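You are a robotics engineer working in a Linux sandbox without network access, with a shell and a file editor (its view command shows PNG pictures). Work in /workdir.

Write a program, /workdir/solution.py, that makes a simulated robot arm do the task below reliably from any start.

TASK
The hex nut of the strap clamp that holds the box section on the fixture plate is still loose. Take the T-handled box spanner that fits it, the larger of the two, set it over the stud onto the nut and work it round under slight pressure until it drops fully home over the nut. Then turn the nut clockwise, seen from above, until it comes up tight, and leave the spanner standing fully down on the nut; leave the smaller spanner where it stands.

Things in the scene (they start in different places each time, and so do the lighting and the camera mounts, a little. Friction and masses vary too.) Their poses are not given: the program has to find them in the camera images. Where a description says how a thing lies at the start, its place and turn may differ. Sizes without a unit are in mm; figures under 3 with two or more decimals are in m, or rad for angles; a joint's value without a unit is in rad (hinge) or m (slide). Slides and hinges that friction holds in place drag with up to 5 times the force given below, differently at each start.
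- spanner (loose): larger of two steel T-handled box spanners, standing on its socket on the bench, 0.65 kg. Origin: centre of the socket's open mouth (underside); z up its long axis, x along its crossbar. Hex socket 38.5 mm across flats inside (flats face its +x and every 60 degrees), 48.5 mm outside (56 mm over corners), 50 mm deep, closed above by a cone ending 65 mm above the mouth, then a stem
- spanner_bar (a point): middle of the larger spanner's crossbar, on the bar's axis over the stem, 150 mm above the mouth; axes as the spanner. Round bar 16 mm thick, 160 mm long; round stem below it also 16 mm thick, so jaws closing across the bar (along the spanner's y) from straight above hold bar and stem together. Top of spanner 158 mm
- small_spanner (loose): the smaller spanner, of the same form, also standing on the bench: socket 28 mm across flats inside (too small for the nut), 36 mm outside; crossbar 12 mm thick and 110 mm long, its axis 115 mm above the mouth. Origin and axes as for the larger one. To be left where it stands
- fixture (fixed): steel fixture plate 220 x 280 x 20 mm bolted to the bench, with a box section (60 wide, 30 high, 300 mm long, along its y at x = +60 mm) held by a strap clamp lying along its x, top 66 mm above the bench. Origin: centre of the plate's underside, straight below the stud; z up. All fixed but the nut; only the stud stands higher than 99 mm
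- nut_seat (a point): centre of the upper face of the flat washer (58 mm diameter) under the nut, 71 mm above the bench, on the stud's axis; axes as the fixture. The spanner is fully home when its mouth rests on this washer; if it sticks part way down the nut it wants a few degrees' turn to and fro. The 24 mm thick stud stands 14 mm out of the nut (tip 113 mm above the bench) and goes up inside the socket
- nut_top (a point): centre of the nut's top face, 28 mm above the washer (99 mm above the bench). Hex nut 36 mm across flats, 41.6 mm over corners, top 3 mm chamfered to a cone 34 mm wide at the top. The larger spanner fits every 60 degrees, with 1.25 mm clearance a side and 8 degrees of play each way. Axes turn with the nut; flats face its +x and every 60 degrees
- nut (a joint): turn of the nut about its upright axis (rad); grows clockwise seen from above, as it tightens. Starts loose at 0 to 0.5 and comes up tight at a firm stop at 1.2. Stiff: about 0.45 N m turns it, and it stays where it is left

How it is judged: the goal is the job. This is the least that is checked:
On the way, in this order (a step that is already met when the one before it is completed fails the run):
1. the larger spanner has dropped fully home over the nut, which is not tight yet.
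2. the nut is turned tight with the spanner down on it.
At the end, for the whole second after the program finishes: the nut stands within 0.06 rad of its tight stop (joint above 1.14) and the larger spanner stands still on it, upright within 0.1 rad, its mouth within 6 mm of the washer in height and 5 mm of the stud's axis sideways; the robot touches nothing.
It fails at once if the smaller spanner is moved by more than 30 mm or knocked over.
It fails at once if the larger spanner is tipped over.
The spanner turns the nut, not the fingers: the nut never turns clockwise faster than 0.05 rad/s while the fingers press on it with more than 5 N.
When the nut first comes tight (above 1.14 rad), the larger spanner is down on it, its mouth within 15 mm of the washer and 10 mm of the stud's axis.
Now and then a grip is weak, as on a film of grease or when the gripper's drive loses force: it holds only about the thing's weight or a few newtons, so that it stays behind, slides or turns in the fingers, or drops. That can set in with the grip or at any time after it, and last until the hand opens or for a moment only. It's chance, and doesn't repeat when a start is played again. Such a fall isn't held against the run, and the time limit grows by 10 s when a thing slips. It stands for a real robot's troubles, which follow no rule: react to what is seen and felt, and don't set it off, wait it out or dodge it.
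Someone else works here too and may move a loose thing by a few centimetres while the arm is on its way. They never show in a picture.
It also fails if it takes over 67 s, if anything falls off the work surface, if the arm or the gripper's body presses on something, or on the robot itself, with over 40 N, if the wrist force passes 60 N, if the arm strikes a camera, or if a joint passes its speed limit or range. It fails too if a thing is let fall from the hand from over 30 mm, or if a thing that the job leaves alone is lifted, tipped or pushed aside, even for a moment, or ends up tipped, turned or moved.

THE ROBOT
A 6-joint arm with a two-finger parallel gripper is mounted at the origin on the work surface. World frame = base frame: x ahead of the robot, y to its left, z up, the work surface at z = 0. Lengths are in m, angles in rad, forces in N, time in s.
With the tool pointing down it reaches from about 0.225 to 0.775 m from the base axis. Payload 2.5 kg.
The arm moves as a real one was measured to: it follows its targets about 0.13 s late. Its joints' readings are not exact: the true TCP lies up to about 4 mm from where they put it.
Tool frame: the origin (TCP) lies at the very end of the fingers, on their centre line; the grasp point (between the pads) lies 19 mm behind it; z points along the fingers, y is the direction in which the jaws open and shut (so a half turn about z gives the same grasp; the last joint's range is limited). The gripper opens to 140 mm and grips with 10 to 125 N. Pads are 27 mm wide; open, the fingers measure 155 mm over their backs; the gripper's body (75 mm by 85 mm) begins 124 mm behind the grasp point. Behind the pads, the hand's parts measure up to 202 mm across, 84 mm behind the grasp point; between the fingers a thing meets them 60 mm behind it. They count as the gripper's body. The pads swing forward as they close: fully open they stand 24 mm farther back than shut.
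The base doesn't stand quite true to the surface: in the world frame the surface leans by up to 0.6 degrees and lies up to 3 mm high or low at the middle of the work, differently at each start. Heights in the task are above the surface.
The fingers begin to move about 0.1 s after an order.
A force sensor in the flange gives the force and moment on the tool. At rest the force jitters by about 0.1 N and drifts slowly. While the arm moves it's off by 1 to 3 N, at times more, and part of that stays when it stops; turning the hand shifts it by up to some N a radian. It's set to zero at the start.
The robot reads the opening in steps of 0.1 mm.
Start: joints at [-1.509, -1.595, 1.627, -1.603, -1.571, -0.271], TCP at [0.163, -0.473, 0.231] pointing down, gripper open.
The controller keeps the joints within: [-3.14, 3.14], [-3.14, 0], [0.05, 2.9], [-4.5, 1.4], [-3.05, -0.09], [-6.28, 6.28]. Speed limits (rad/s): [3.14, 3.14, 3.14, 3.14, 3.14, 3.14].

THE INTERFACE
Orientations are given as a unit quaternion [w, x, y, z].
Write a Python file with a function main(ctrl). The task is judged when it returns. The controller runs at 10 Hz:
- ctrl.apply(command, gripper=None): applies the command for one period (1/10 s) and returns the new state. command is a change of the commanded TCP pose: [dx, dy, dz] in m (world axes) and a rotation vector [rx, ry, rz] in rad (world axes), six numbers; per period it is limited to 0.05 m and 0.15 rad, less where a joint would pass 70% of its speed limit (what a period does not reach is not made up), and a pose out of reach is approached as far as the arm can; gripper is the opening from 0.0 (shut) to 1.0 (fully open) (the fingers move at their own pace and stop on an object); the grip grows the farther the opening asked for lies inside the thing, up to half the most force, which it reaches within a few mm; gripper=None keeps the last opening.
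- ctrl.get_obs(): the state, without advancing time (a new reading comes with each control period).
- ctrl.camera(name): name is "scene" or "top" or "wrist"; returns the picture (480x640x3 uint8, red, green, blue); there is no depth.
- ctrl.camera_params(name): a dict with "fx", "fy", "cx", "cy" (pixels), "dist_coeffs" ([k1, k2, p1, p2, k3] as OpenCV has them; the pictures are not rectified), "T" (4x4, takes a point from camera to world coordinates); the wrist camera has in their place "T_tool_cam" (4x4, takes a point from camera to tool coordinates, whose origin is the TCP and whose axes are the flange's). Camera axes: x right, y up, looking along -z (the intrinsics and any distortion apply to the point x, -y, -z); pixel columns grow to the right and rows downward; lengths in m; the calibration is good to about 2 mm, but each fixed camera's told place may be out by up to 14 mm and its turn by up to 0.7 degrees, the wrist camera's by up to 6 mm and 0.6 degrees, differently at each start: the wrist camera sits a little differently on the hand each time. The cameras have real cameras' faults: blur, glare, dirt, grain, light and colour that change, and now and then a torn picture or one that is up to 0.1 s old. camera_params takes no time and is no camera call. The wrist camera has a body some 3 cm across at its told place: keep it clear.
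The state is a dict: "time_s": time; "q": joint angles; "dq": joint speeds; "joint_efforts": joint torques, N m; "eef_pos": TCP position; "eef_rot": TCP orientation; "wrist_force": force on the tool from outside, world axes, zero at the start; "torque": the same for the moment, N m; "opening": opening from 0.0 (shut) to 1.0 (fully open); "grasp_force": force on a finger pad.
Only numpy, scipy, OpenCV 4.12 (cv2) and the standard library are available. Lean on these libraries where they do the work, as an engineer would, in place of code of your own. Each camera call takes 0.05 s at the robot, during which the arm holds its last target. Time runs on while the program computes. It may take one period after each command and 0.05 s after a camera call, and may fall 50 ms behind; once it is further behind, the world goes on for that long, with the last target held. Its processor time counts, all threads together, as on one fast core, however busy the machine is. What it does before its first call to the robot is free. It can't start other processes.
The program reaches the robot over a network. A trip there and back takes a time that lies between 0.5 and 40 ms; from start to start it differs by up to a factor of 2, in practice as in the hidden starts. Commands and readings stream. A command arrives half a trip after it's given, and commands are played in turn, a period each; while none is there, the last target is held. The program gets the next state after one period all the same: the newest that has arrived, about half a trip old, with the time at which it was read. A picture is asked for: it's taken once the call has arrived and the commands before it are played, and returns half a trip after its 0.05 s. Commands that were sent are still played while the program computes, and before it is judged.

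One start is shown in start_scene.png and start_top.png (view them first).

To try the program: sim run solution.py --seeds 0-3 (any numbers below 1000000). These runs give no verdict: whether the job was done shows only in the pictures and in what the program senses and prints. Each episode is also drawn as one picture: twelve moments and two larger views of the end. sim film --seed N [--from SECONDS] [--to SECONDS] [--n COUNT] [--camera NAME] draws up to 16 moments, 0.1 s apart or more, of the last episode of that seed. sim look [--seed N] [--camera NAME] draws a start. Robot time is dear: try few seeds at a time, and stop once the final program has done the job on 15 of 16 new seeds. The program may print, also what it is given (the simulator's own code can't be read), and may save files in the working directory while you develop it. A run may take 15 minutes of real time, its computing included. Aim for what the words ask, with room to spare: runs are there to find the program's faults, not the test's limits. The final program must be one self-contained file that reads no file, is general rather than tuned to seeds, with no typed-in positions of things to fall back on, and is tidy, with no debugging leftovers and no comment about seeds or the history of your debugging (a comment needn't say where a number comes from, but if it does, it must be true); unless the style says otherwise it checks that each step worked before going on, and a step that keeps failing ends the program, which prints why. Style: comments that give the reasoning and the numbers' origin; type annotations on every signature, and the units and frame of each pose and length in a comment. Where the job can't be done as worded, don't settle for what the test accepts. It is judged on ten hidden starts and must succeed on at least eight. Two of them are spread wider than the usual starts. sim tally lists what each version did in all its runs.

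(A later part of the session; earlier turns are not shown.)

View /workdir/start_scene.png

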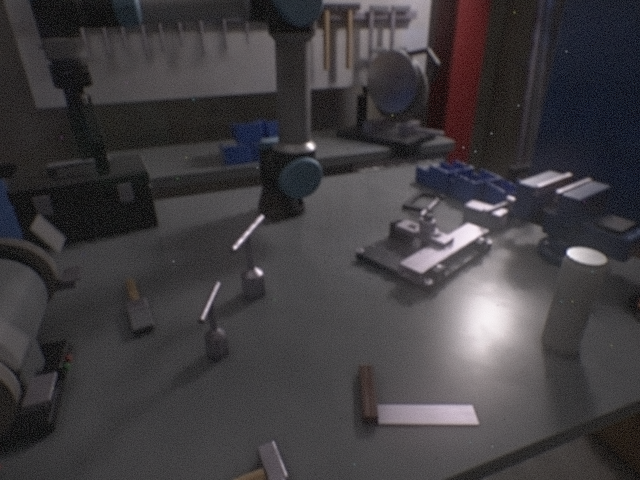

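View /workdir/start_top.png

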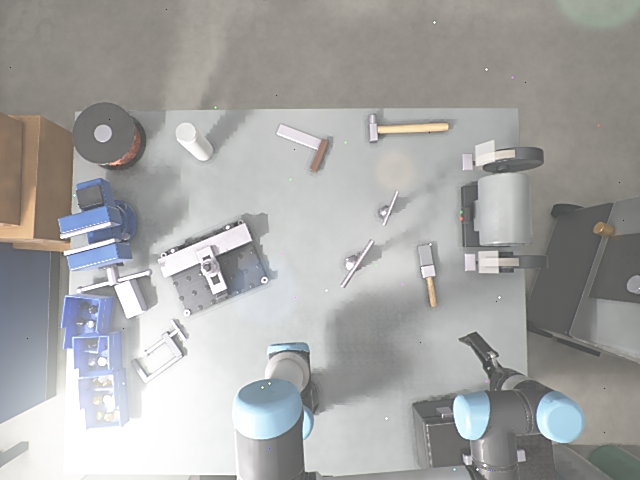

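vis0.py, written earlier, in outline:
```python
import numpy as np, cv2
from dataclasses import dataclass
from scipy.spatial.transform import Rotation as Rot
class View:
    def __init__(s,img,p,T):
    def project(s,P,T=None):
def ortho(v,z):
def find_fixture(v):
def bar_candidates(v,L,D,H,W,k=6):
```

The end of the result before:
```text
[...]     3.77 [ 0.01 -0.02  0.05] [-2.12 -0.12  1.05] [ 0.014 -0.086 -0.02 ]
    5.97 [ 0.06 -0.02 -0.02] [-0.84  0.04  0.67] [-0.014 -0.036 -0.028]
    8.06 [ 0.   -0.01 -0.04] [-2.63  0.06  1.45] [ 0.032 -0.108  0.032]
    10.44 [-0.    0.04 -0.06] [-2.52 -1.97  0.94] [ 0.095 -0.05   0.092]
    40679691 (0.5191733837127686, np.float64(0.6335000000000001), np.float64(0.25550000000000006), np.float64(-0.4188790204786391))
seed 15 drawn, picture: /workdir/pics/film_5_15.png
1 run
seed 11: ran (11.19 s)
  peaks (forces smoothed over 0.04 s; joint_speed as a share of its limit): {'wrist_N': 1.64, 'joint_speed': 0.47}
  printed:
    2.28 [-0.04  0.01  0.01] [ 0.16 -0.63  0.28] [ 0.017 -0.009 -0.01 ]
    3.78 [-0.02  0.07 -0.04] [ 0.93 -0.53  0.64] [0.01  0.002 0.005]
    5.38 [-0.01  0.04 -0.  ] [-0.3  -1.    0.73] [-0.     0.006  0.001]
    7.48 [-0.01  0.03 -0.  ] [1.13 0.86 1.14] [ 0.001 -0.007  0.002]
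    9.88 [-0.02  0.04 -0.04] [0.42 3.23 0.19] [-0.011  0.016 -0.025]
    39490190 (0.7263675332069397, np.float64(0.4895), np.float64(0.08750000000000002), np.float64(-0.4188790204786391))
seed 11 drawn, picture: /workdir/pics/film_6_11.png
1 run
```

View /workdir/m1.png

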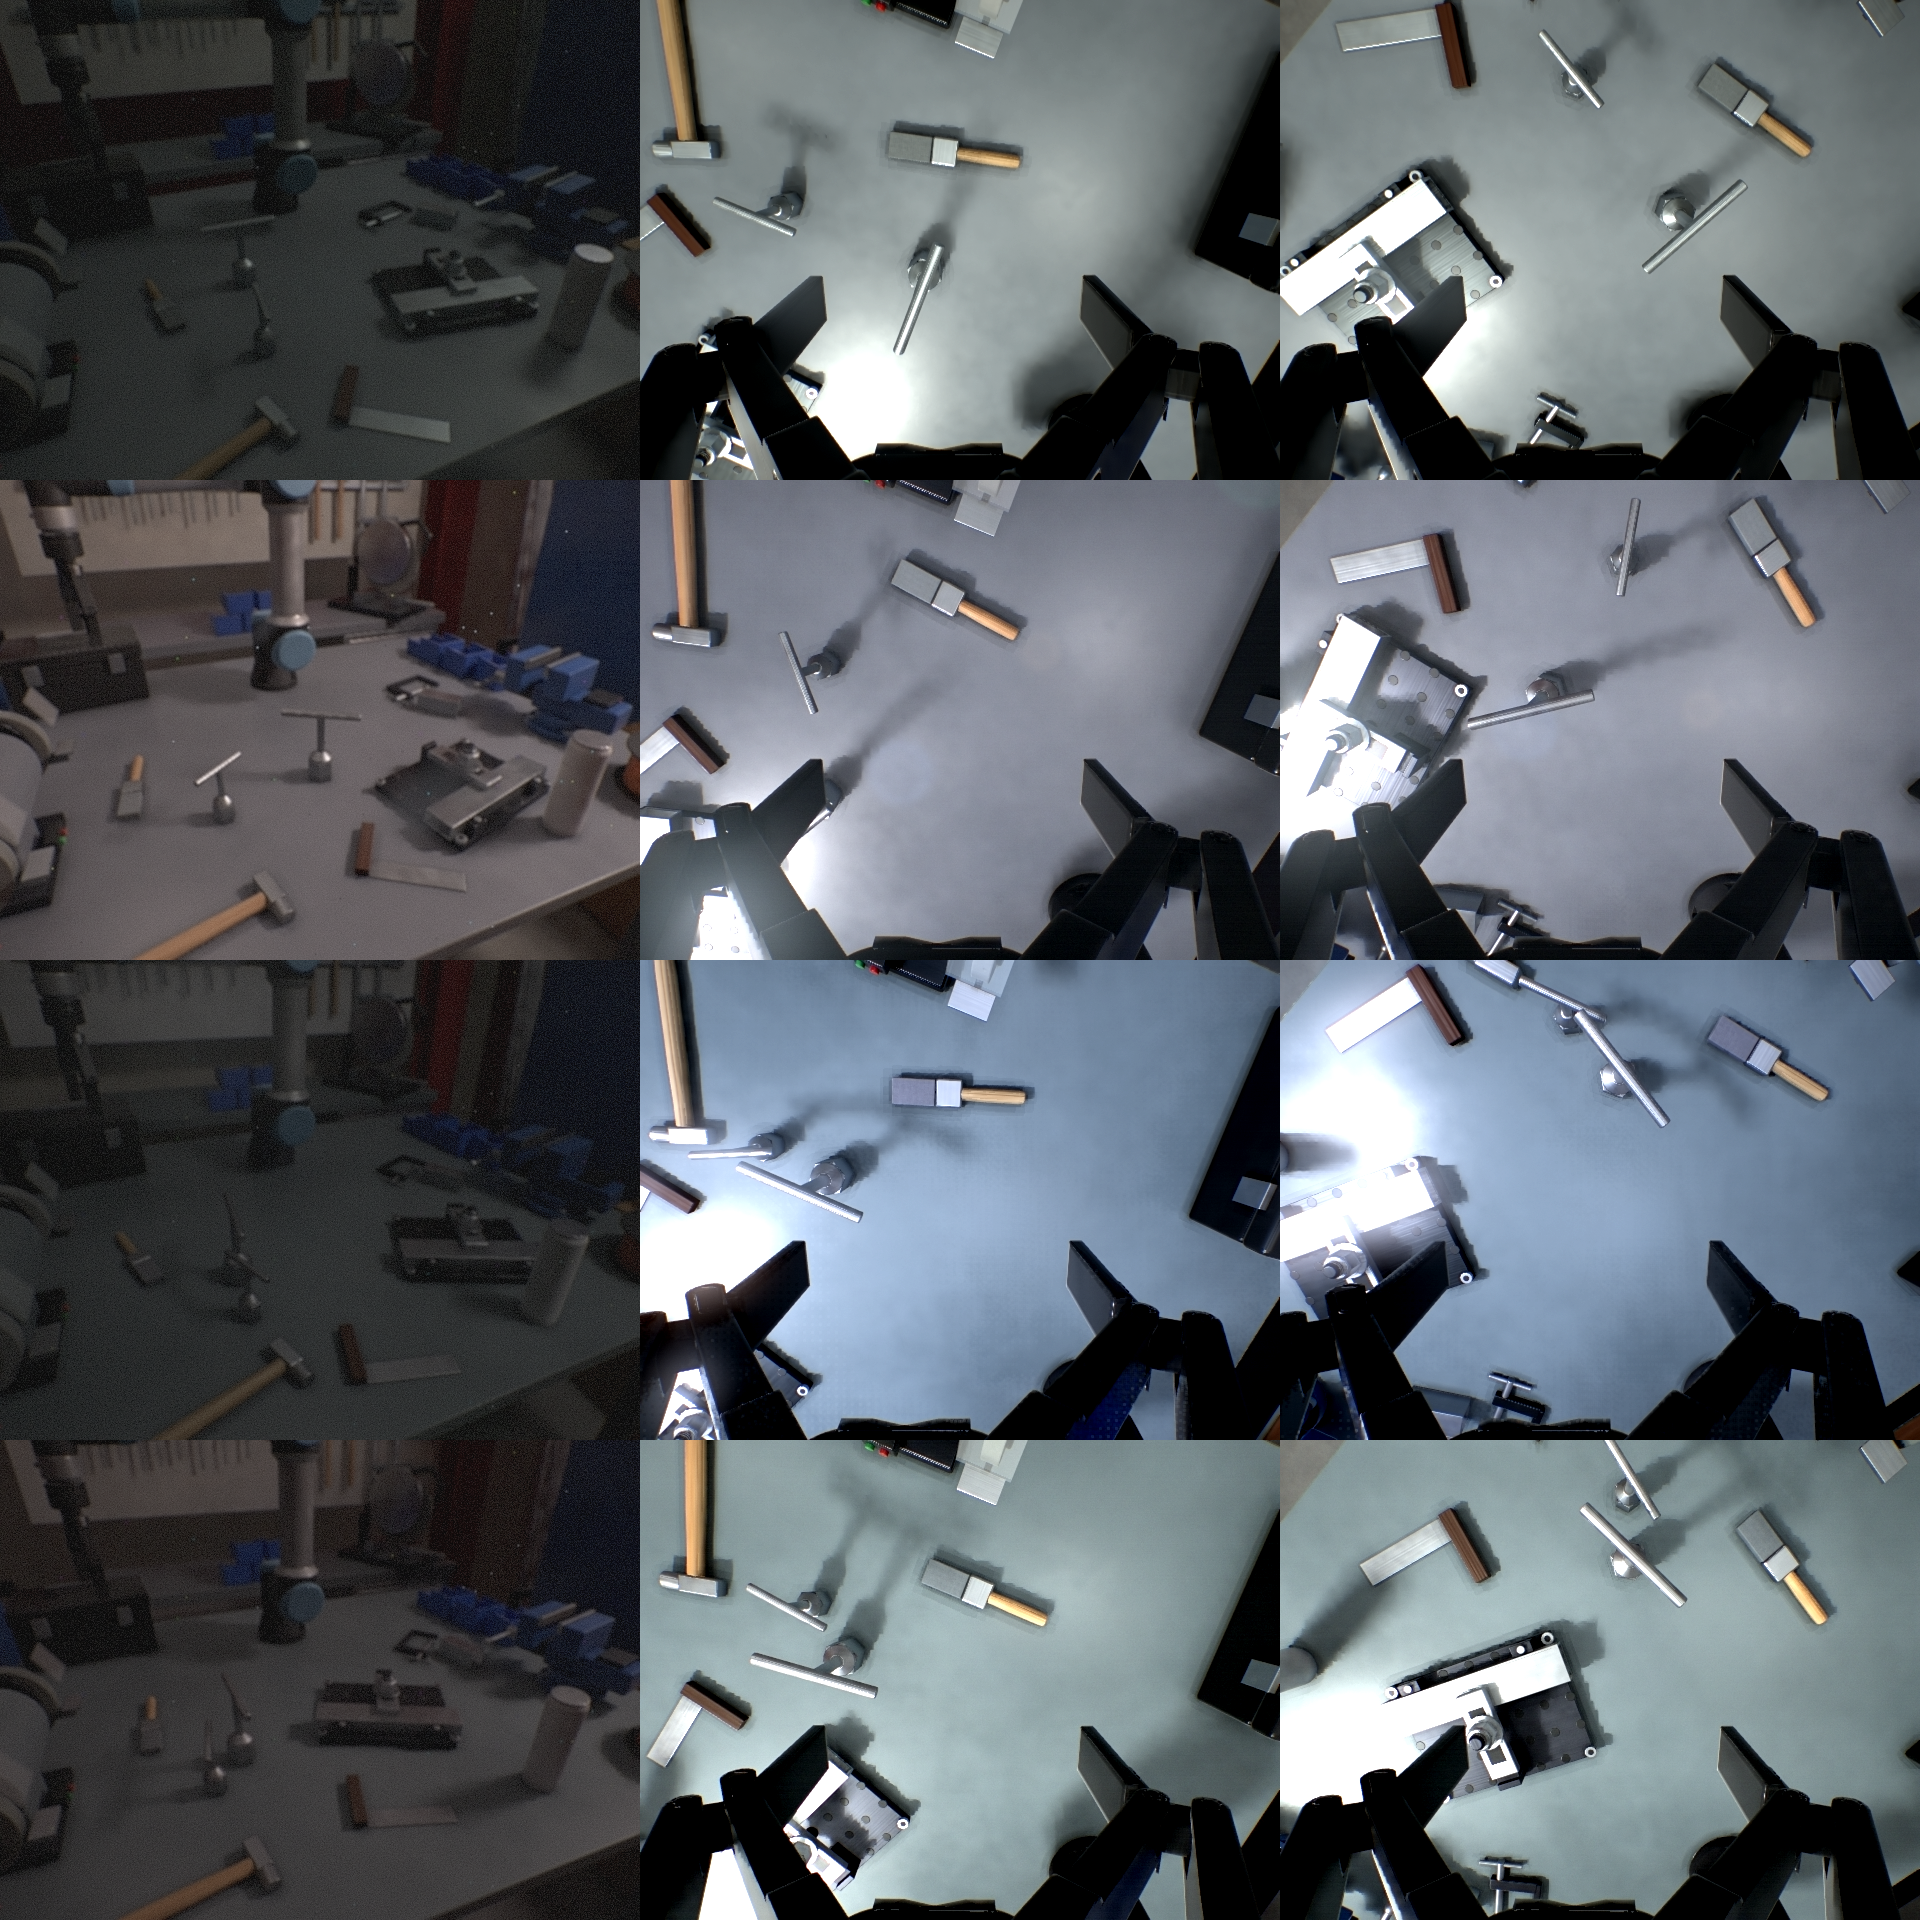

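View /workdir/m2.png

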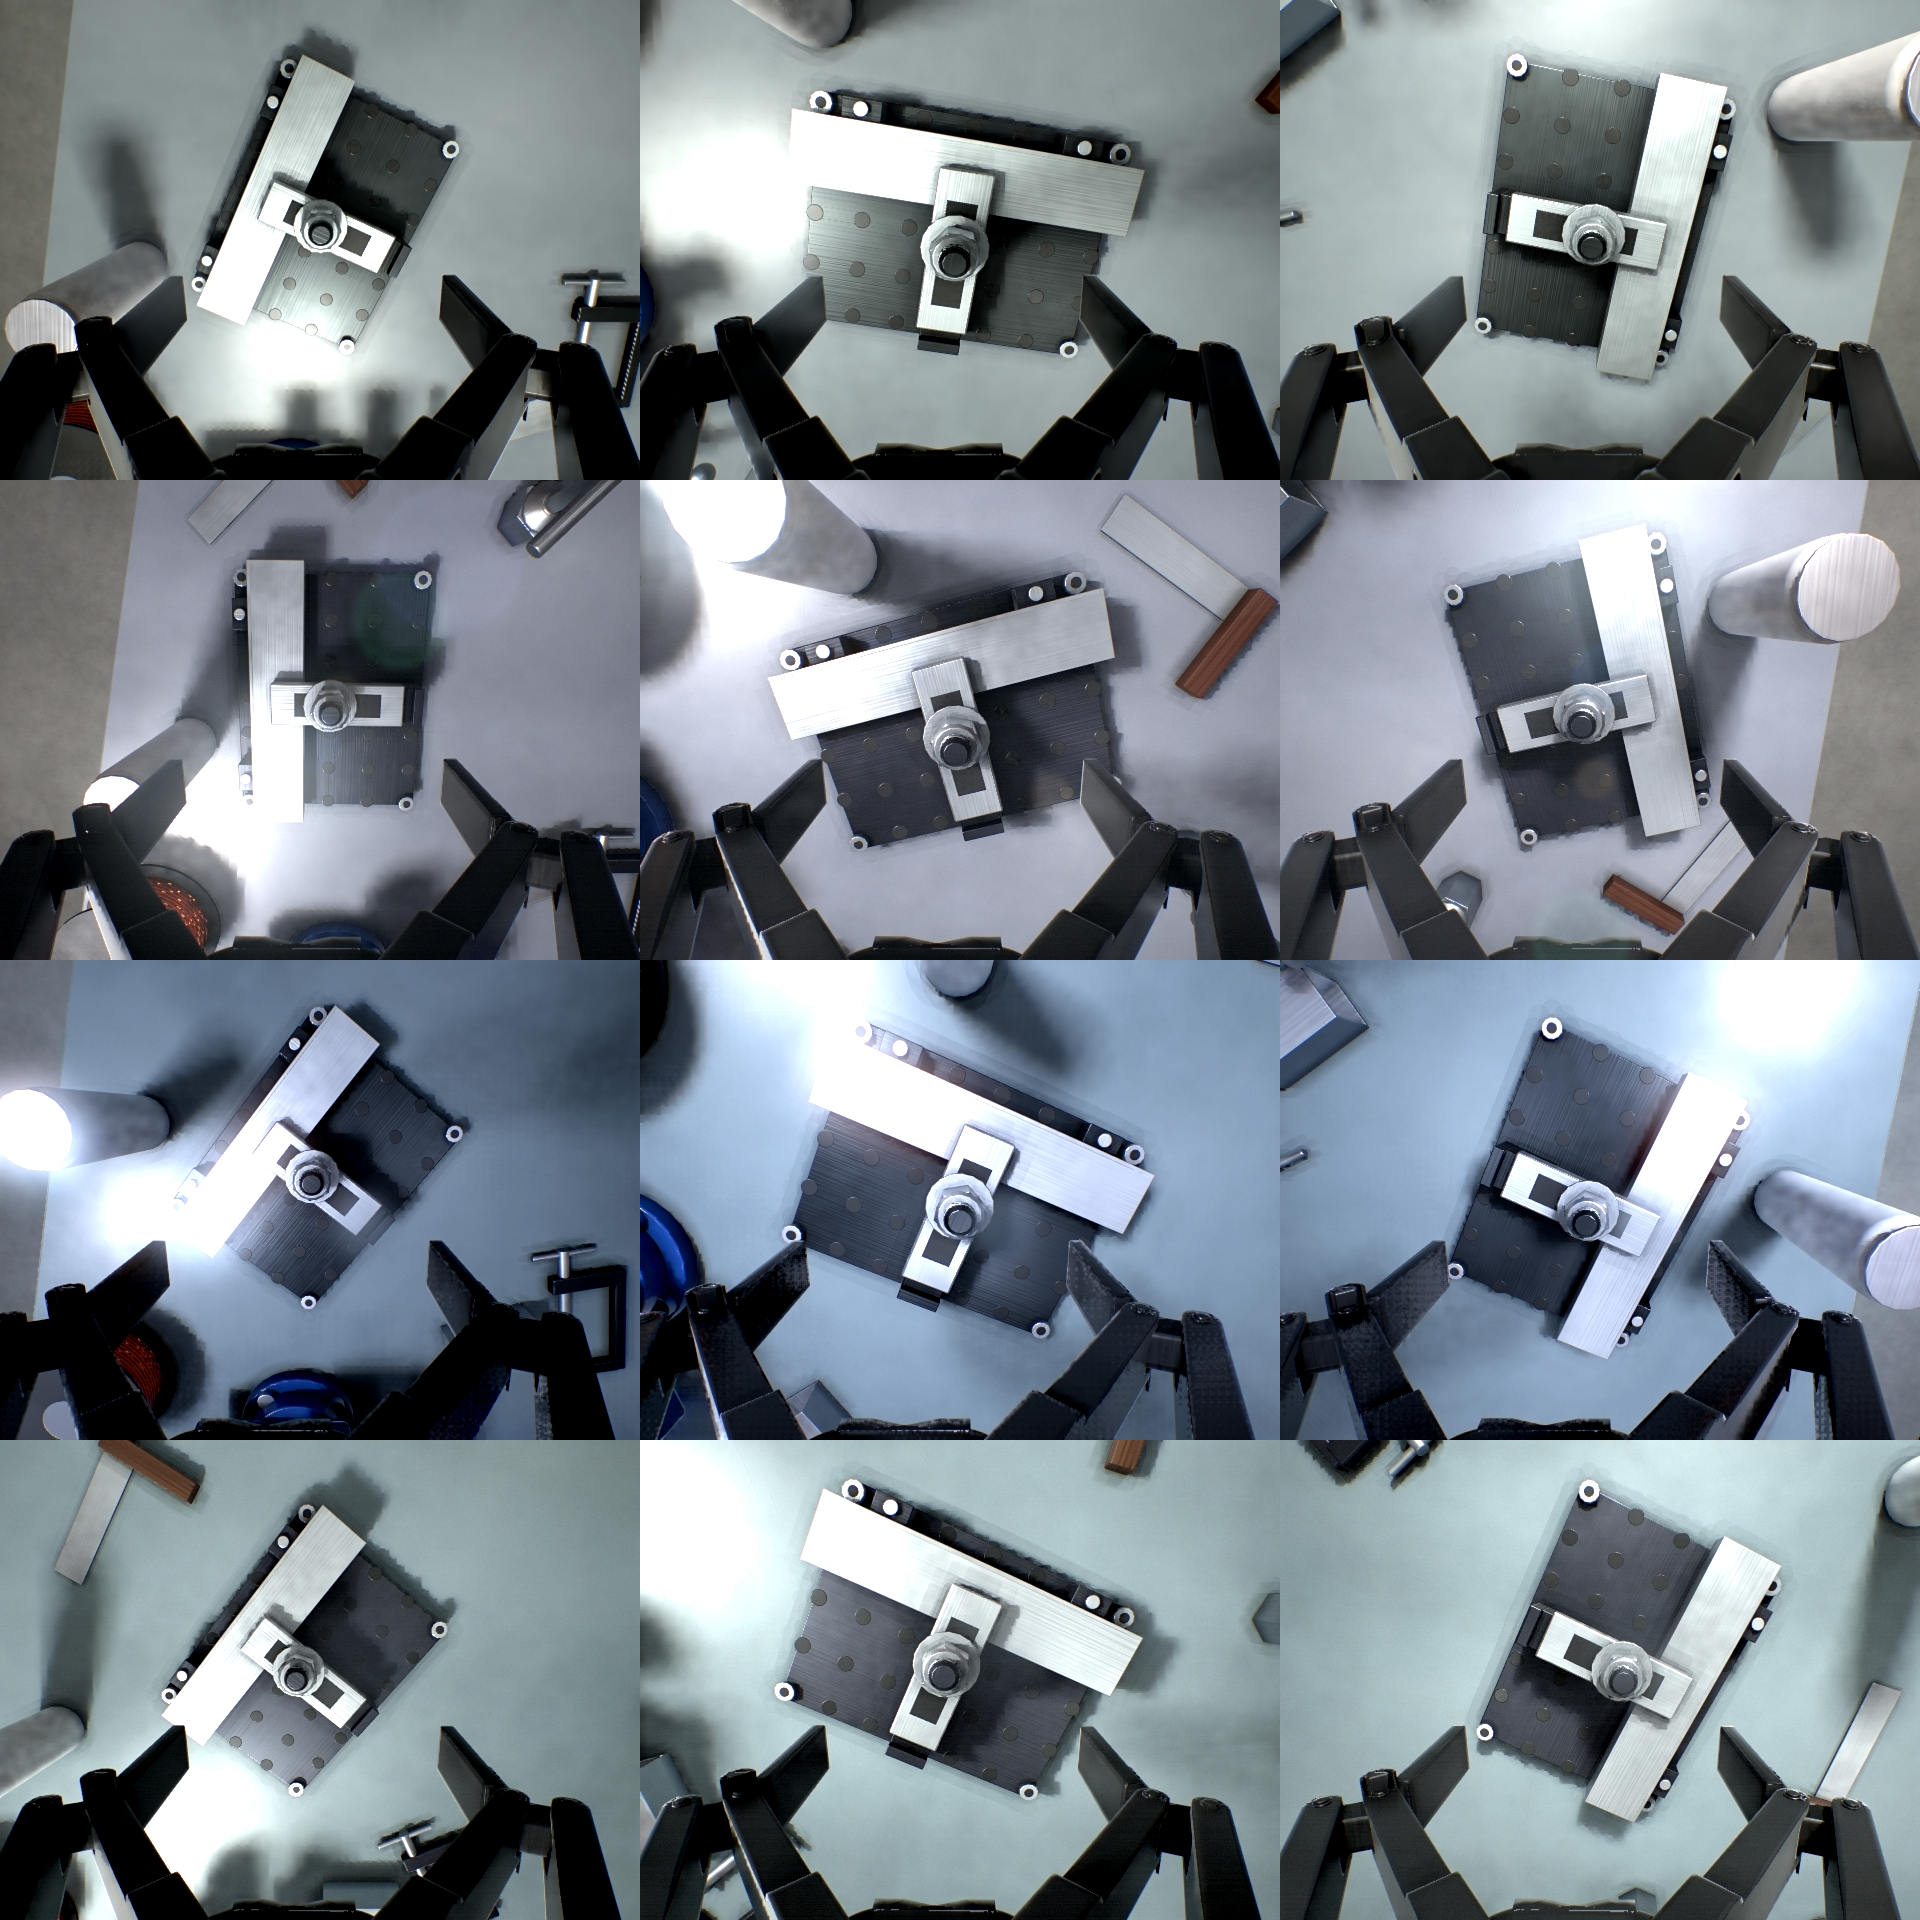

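```bash
cd /workdir; cat > t1.py <<'E'
from vis0 import *
import pickle,time
from scipy.optimize import least_squares
def pose(x):
    T=np.eye(4); T[:3,3]=x[:3]; T[:3,:3]=cv2.Rodrigues(np.array(x[3:6],float))[0]; return T
def tool(o):
    T=np.eye(4); T[:3,3]=o['eef_pos']; T[:3,:3]=Rot.from_quat(o['eef_rot'],scalar_first=True).as_matrix(); return T
def seg(a,b,n):
    a,b=np.array(a),np.array(b); u=(np.arange(n)+.5)/n; d=(b-a)/np.linalg.norm(b-a); return np.c_[a+u[:,None]*(b-a),np.tile(d,(n,1))]
def rect(x0,x1,y0,y1,z,st=.006):
    c=[(x0,y0,z),(x1,y0,z),(x1,y1,z),(x0,y1,z)]; return np.vstack([seg(c[i],c[(i+1)%4],int(np.linalg.norm(np.subtract(c[i],c[(i+1)%4]))/st)) for i in range(4)])
def circ(r,z,n,x=0,y=0):
    a=np.arange(n)*2*np.pi/n; return np.c_[x+r*np.cos(a),y+r*np.sin(a),0*a+z,-np.sin(a),np.cos(a),0*a]
M=np.vstack([rect(.03,.09,-.15,.15,.05),circ(.029,.071,50)])
rows=[]
for s in (39,9,15,11):
    d=pickle.load(open(f'data/q{s}.pkl','rb')); p=d['wrist_p']; f=d['f']
    V=[View(np.median(v[0],0),p,tool(v[1])@p['T_tool_cam']) for v in d['v'][2:]]
    F0=pose([f[1],f[2],0,0,0,f[3]]); x=np.zeros(12); sig=np.array([.02,.02,.004,.01,.01,.1]+[.004]*3+[.007]*3)
    def pr(x,v,P):
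        F=F0@pose(x[:6]); return v.project(P@F[:3,:3].T+F[:3,3],v.T@pose(x[6:]))
    for R in (20,14,8,4,3,2):
        A=[]
        for v in V:
            u=pr(x,v,M[:,:3]); t=pr(x,v,M[:,:3]+1e-3*M[:,3:])-u; t/=np.linalg.norm(t,axis=1)[:,None]; n=np.c_[t[:,1],-t[:,0]]
            o=np.arange(-R-.5,R+.6,.25); q=(u[:,None]+o[None,:,None]*n[:,None]).astype(np.float32)
            g=cv2.remap(cv2.GaussianBlur(v.gray,(0,0),.8),q[...,0],q[...,1],cv2.INTER_CUBIC); g=g[:,4:]-g[:,:-4]; k=g.argmax(1)
            A.append((u+n*o[k+2][:,None],n,np.clip(g.max(1)/15,0,1)))
        fn=lambda x:np.concatenate([((pr(x,v,M[:,:3])-q)*n).sum(1)*w for v,(q,n,w) in zip(V,A)]+[x/sig*.5])
        r=least_squares(fn,x,loss='cauchy',f_scale=max(R/5,.5),x_scale=sig); x=r.x
    print(s,np.round(x*1000,1),np.median(abs(r.fun)))
    row=[]
    for z,H in ((.066,.16),(.096,.04)):
      for v in V if H<.1 else V[1:2]:
        N=640 if H>.1 else 320
        X,Y=np.meshgrid(np.linspace(-H,H,N,endpoint=False),np.linspace(H,-H,N,endpoint=False)); q=pr(x,v,np.stack([X,Y,0*X+z],-1)).astype(np.float32)
        im=cv2.remap(v.gray,q[...,0],q[...,1],cv2.INTER_CUBIC); row.append(im[160:480] if H>.1 else im)
    rows.append(np.hstack(row))
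    for nm,a,b in (('x@y=0',(-.12,0,.066),(.1,0,.066)),('x@y=.018',(-.12,.018,.066),(.1,.018,.066)),('y@x=-.045',(-.045,-.04,.066),(-.045,.04,.066)),('stud',(-.02,0,.113),(.02,0,.113))):
      for v in V[1:]:
        P=seg(a,b,800)[:,:3]; q=pr(x,v,P).astype(np.float32)[None]; g=abs(np.gradient(cv2.GaussianBlur(cv2.remap(v.gray,q[...,0],q[...,1],cv2.INTER_CUBIC),(0,0),.0005/np.linalg.norm(P[1]-P[0]))[0]))
        from scipy.signal import find_peaks
        print('  ',nm,np.round(1000*P[find_peaks(g,height=g.max()*.3)[0],1 if nm[0]=='y' else 0],1))
cv2.imwrite('m1.png',np.vstack(rows).clip(0,255).astype(np.uint8))
E
python3 t1.py
```

View /workdir/m1.png

```text
39 [ -1.6   2.    2.   17.5 -33.   43.2  -3.7   0.7   2.6   9.1   2.3   1.3] 0.23434640144197724
   x@y=0 [-103.4  -80.3  -56.1  -30.8  -27.2   12.1   17.1   20.1   28.1   39.1
   64.1   70.4   90.2]
   x@y=0 [-102.3  -92.1  -79.4  -55.2  -28.8  -15.6   -7.1   -4.4    6.4    7.5
    9.1   22.    29.5   39.4   64.1   86.4   96.8]
   x@y=.018 [-103.4  -92.9  -80.3    5.    21.2   64.1   90.2]
   x@y=.018 [-100.1  -98.1  -92.1  -79.4   21.2   63.8   86.1   96.8]
   y@x=-.045 [-21.8 -13.3  12.8  22.6]
   y@x=-.045 [-22.8 -14.2  11.8  22.4  24.9]
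   stud [-12.3 -11.1  -9.5   9.8  16.9]
   stud [-16.5 -14.6 -10.4  -7.5  10.7  13.4  15.2  16.9]
9 [-11.5   3.5  -0.2   3.1 -15.1  45.4  -2.1  -2.5  -0.6  -2.2  -3.3  -0. ] 0.23131699848679982
   x@y=0 [-102.8  -80.   -55.8   -0.5    8.3   28.1   39.1   64.4   90.5]
   x@y=0 [-102.3  -92.6  -79.7  -55.2  -29.4  -11.8    3.6    6.1   12.1   13.5
   28.6   39.1   63.8   88. ]
   x@y=.018 [-102.5  -93.7  -92.4  -80.3    0.    20.7   22.    64.1   66.6   90.2]
   x@y=.018 [-102.   -91.5  -79.7  -21.4   19.3   20.9   22.6   63.6   87.8]
   y@x=-.045 [-23.8 -22.  -13.1  13.   22.6]
   y@x=-.045 [-22.8 -13.8  12.2  21.2  25. ]
   stud [-12.6  -9.9  10.   14.   15.6]
   stud [-18.1 -15.3 -12.4  -9.8  -8.    9.9  13.4  18.3]
15 [  6.   -8.9   1.6  15.8 -21.3  15.    4.1  -0.6   1.4  12.1   4.6   0.3] 0.23557804013962125
   x@y=0 [-103.1  -92.9  -80.3  -56.3  -30.5  -26.9  -24.7   -6.    -3.8    0.9
    9.7   19.6   28.1   39.1   64.4   89.7]
   x@y=0 [-102.3  -92.1  -79.2  -55.   -28.3  -12.3   -2.2    0.6    2.2    3.6
    7.5   10.5   12.7   29.5   39.4   85. ]
   x@y=.018 [-103.1  -92.9  -80.3   63.8   65.8   89.7]
   x@y=.018 [-93.2 -91.8 -79.4 -22.  -20.3  85. ]
   y@x=-.045 [-22.  -13.3  12.9  21.6]
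   y@x=-.045 [-22.3 -13.8  12.2  21.4  25.4]
   stud [-13.2 -11.4 -10.   -7.6   9.8  14.   16.2]
   stud [-15.6 -10.6  -7.6  12.9  15.3  17.3]
11 [ 16.8  18.1  -1.7   5.8 -20.5  -0.6  -1.9  -5.1  -3.8   6.2  -6.5  -0.4] 0.23462448651467183
   x@y=0 [-102.   -79.7  -55.5  -29.7  -24.2    3.1    5.8   17.4   19.3   28.1
   38.8   64.1   68.8   89.4]
   x@y=0 [-102.5  -78.9  -55.   -28.    -5.5   -3.3   25.3   29.7   39.4   63.8
   84.5   92.2]
   x@y=.018 [-102.   -91.8  -87.7  -79.4   63.6   89.4]
   x@y=.018 [-102.8 -101.2  -99.2  -91.5  -78.9   63.6   84.5   92.2]
   y@x=-.045 [-23.2 -21.8 -13.2  12.5  22.8]
   y@x=-.045 [-22.5 -13.8  12.   22.5  24.3]
   stud [-15.  -13.6 -10.3  13.   15.7]
   stud [-16.9 -12.7  -8.   12.2  15.   16.7  19.4]
```

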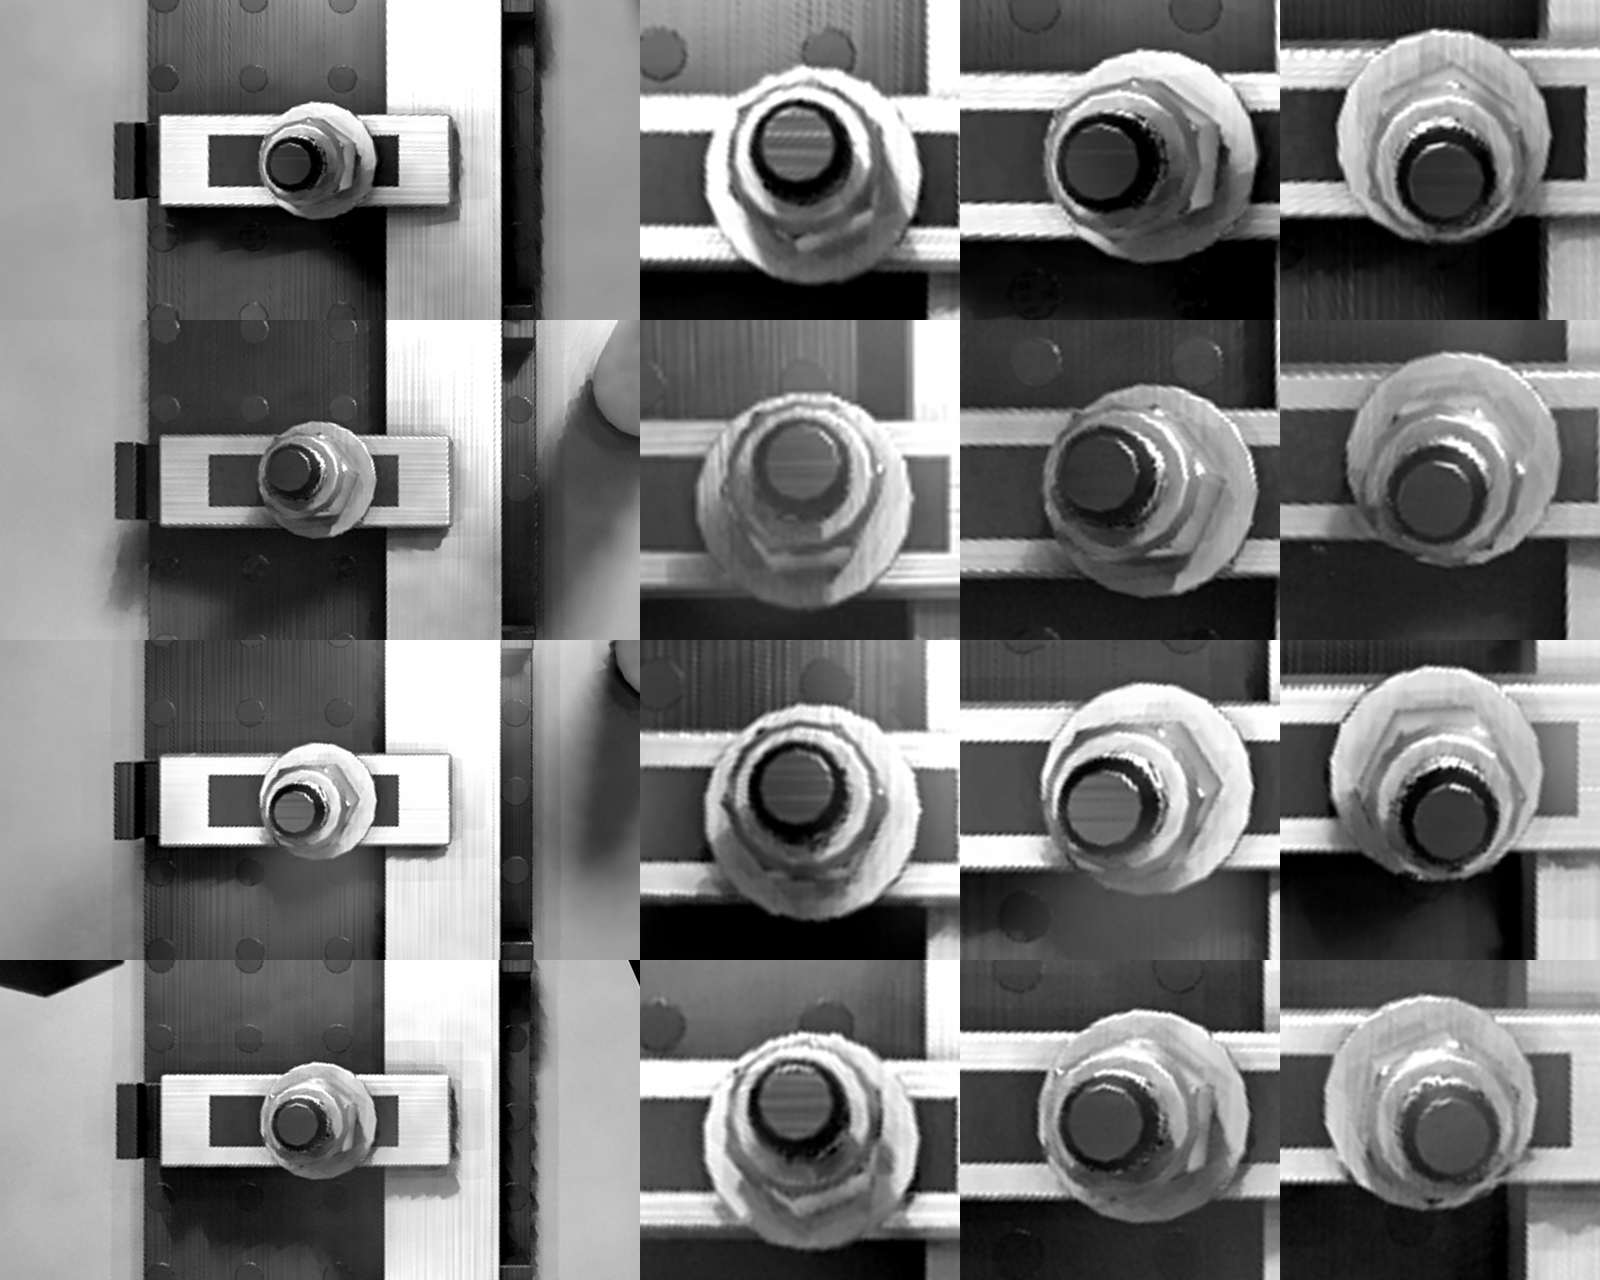

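```bash
cd /workdir; sed -n '1,/^def circ/p' t1.py > com.py; grep -A1 '^def circ' t1.py | tail -1 >> com.py; cat > t2.py <<'E'
from com import *
import sys
np.set_printoptions(suppress=True,linewidth=200)
def rev(M): M=M.copy(); M[:,3:]*=-1; return M
box=rect(.03,.09,-.15,.15,.05); box=box[~((box[:,0]<.04)&(abs(box[:,1])<.034))]
st=rect(-.08,.064,-.0225,.0225,.066,.003); st=st[(np.hypot(st[:,0],st[:,1])>.033)&(st[:,0]<.02)]
sl=rev(rect(-.0555,.039,-.013,.013,.066,.003)); sl=sl[np.hypot(sl[:,0],sl[:,1])>.033]
wa=circ(.029,.071,72); wa=wa[(abs(wa[:,1])<.011)|(abs(wa[:,1])>.025)]
M=np.vstack([box,st,sl,wa]); rows=[]
for free in (0,1):
  for s in (39,9,15,11):
    d=pickle.load(open(f'data/q{s}.pkl','rb')); p=d['wrist_p']; f=d['f']
    V=[View(np.median(v[0],0),p,tool(v[1])@p['T_tool_cam']) for v in d['v'][2:]]
    F0=pose([f[1],f[2],0,0,0,f[3]]); sig=np.array([.02,.02,.004,.01,.01,.1]+[.004]*3+[.007]*3+[.5]+([.02,5,5,.03] if free else [1e-6]*4)); x=0*sig
    def pr(x,v,P):
        v.p=dict(p,fx=p['fx']*(1+x[13]),fy=p['fy']*(1+x[13]),cx=p['cx']+x[14],cy=p['cy']+x[15],dist_coeffs=p['dist_coeffs']+[x[16],0,0,0,0])
        F=F0@pose(x[:6]); return v.project(P@F[:3,:3].T+F[:3,3],v.T@pose(x[6:12]))
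    for R in (20,14,8,4,3,2):
        A=[]
        for v in V:
            u=pr(x,v,M[:,:3]); t=pr(x,v,M[:,:3]+1e-3*M[:,3:])-u; t/=np.linalg.norm(t,axis=1)[:,None]; n=np.c_[t[:,1],-t[:,0]]
            o=np.arange(-R-.5,R+.6,.125); q=(u[:,None]+o[None,:,None]*n[:,None]).astype(np.float32)
            g=cv2.remap(cv2.GaussianBlur(v.gray,(0,0),.8),q[...,0],q[...,1],cv2.INTER_CUBIC); g=g[:,8:]-g[:,:-8]; k=g.argmax(1)
            A.append((u+n*o[k+4][:,None],n,np.clip(g.max(1)/15,0,1)))
        fn=lambda x:np.concatenate([(((pr(x,v,M[:,:3])-q)*n).sum(1)-x[12])*w for v,(q,n,w) in zip(V,A)])
        W=1/np.sqrt(1+(fn(x)/max(R/2.5,.5))**2)
        r=least_squares(lambda x:np.r_[fn(x)*W,x/sig*.5],x,x_scale=sig); x=r.x
    print(s,np.round(x[:12]*1000,1),np.round(x[12:],3),np.median(abs(r.fun)))
    if not free:
      row=[]
      for v,(q,n,w) in zip(V,A):
        im=cv2.cvtColor((v.gray*.6).astype(np.uint8),cv2.COLOR_GRAY2BGR); u=pr(x,v,M[:,:3]); e=((q-u)*n).sum(1)
        for a,b in zip(u,u+n*e[:,None]*15): cv2.line(im,tuple(np.int32(a).tolist()),tuple(np.int32(b).tolist()),(0,255,255))
        row.append(im)
      rows.append(np.hstack(row))
cv2.imwrite('m1.png',np.vstack(rows[::3]))
E
python3 t2.py
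```

View /workdir/m1.png

```text
39 [ -1.8   2.    2.2  15.8 -24.9  42.6  -3.6   0.4   2.4   8.9   2.2   1.7] [-0.048 -0.    -0.     0.     0.   ] 0.20643982281041434
9 [-11.5   3.5  -0.1   3.9 -11.9  45.2  -1.9  -2.6  -0.7  -1.9  -3.7  -0.2] [-0.094 -0.     0.     0.     0.   ] 0.20374444874975403
15 [  5.8  -9.    1.6  12.7 -14.8  14.8   3.6  -1.2   1.3  11.5   5.8   0.5] [-0.116 -0.    -0.     0.     0.   ] 0.23667873534125444
11 [ 16.1  14.2  -3.5 -15.9 -80.8  -2.8 -15.5  17.3   0.8  58.6  34.5  12.4] [-0.029 -0.    -0.     0.     0.   ] 0.30197040122565577
39 [ -1.9   1.9   2.4  15.4 -22.6  42.9  -3.9   1.4   2.9   6.3   0.8   1.4] [-0.037 -0.006 -0.891  2.04   0.024] 0.17515642885788277
9 [-11.6   3.4   1.    3.3 -10.4  45.4  -2.2  -1.5   0.7  -8.   -3.3  -0. ] [-0.092 -0.009 -0.127  3.317  0.012] 0.1708669587162105
15 [  5.9  -8.9   3.5  16.4 -15.5  15.5   3.2   0.5   3.7   7.8   4.1   0.3] [-0.133 -0.015 -1.221  2.863  0.033] 0.22168510591730373
11 [ 10.9  13.2  -0.8 -12.5 -37.   -0.  -27.4  26.3   5.9  37.1  10.    8.9] [ -0.019  -0.032 -23.47   15.106   0.055] 0.31215175810891427
```

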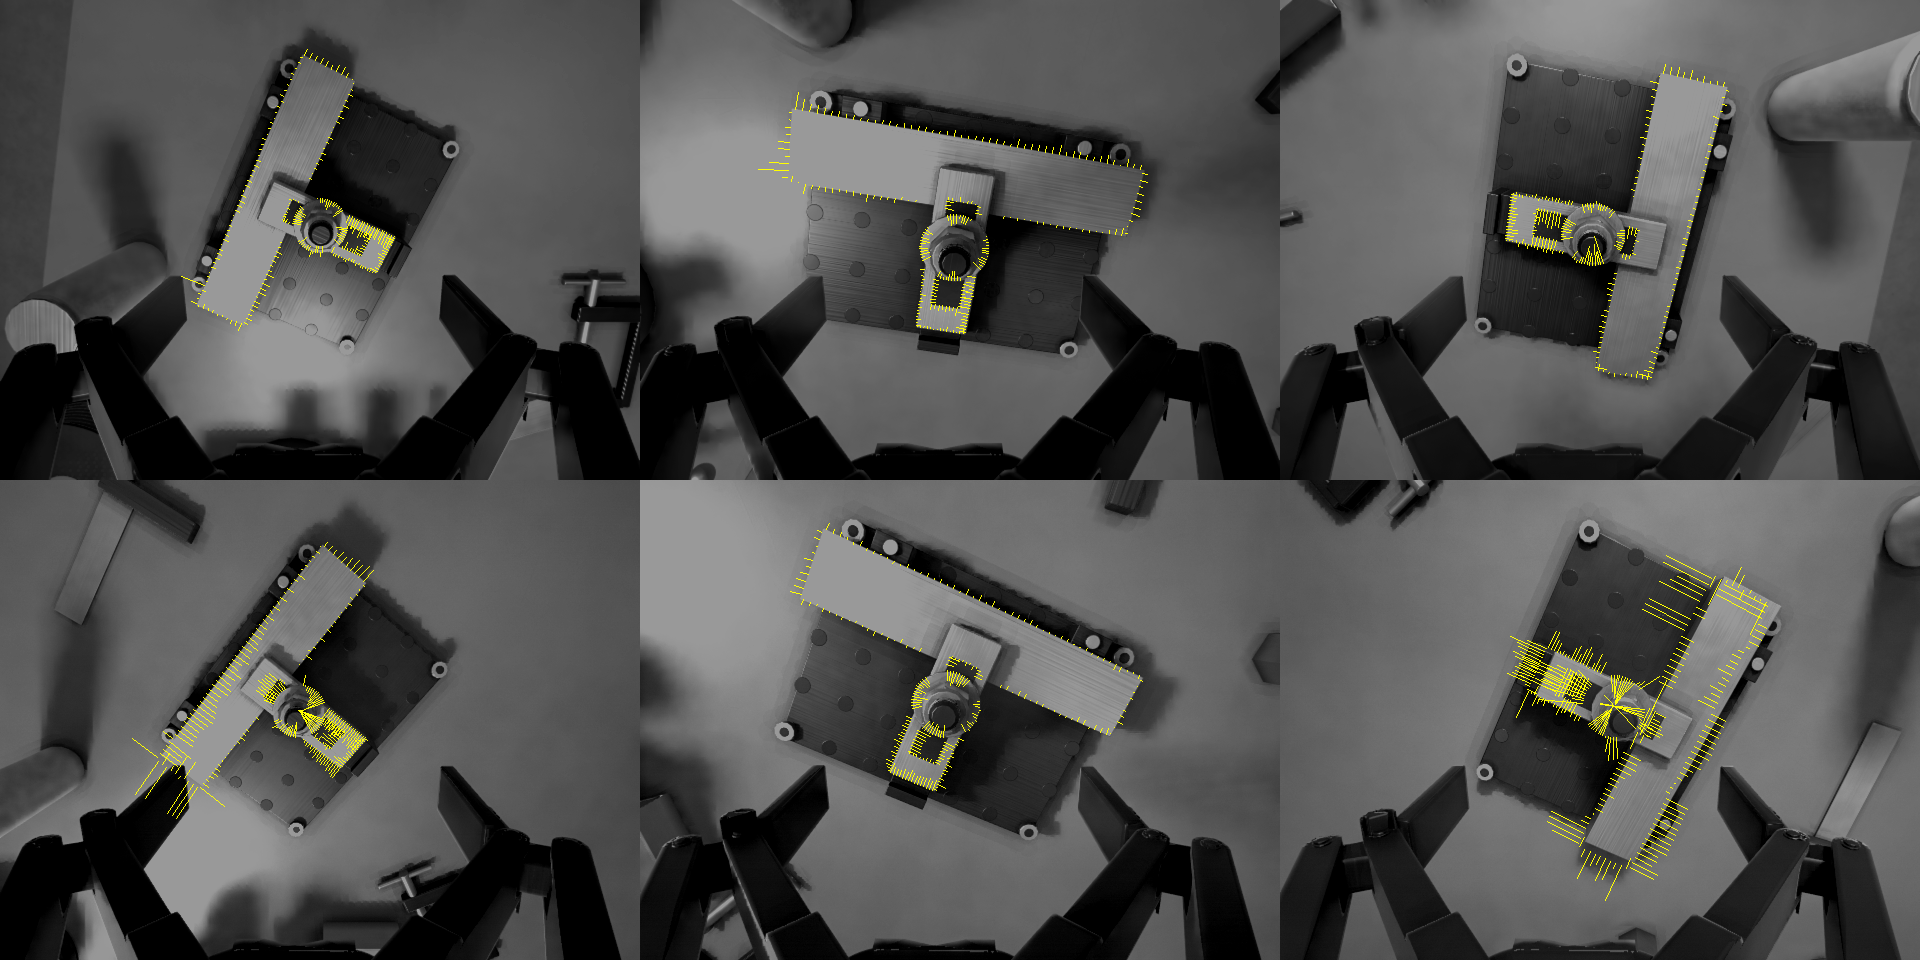

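```bash
cd /workdir; python3 - <<'E'
s=open('t2.py').read()
s=s.replace("else [1e-6]*4)); x=0*sig","else [1e-6]*4)+[.015,.015]); x=0*sig\n    if s==11: x[:2]=.017")
s=s.replace("V=[View","TT=[tool(v[1]) for v in d['v'][2:]]\n    V=[View").replace("    F0=pose","    for v,t in zip(V,TT): v.tcp=t[:3,3]\n    F0=pose")
s=s.replace("v.T@pose(x[6:12])","pose([*v.tcp,x[17],x[18],0])@pose([*-v.tcp,0,0,0])@v.T@pose(x[6:12])")
open('t2.py','w').write(s)
E
python3 t2.py
```

View /workdir/m1.png

```text
39 [ -0.4   1.    2.4   9.6 -31.4  42.6  -3.7  -1.4   2.1   3.8   2.6   1.9] [-0.049 -0.    -0.     0.     0.    -0.006 -0.006] 0.19078236095105872
9 [-10.7   2.2   0.2  -3.1 -13.9  45.2  -1.9  -4.7  -1.   -7.5  -3.5  -0. ] [-0.089 -0.    -0.     0.     0.    -0.006 -0.006] 0.1984772704365055
15 [  7.8  -9.9   2.    5.8 -24.8  15.    3.7  -3.7   1.1   4.8   5.9   0.7] [-0.129 -0.    -0.     0.     0.    -0.007 -0.007] 0.23426992676411784
11 [ 18.8  17.9  -1.9   0.5 -28.4  -0.7  -2.6  -8.1  -4.1  -0.6  -4.2  -0.2] [-0.006 -0.    -0.     0.     0.    -0.004 -0.008] 0.2240599533043709
39 [ -2.3   2.3   2.6  17.6 -21.4  42.8  -4.2   2.4   3.3   5.9   0.8   1.4] [-0.038 -0.007 -1.199  3.214  0.022  0.002  0.001] 0.18037023090513957
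9 [-11.9   3.5   1.    4.   -9.4  45.3  -1.8  -1.    0.8  -8.1  -3.3  -0.1] [-0.094 -0.009  0.293  3.82   0.012  0.     0.002] 0.16533392638880545
15 [  4.9  -8.    3.5  21.8 -12.1  15.9   2.2   2.3   4.2   8.    3.    0.2] [-0.156 -0.016 -2.638  4.67   0.033  0.005  0.003] 0.19715678457004054
11 [ 17.3  19.   -1.7   6.2 -19.2  -0.1  -3.9  -5.6  -3.2   4.   -6.9  -0.6] [-0.004 -0.007 -2.285  0.694  0.023  0.003 -0.004] 0.2215210402585684
```

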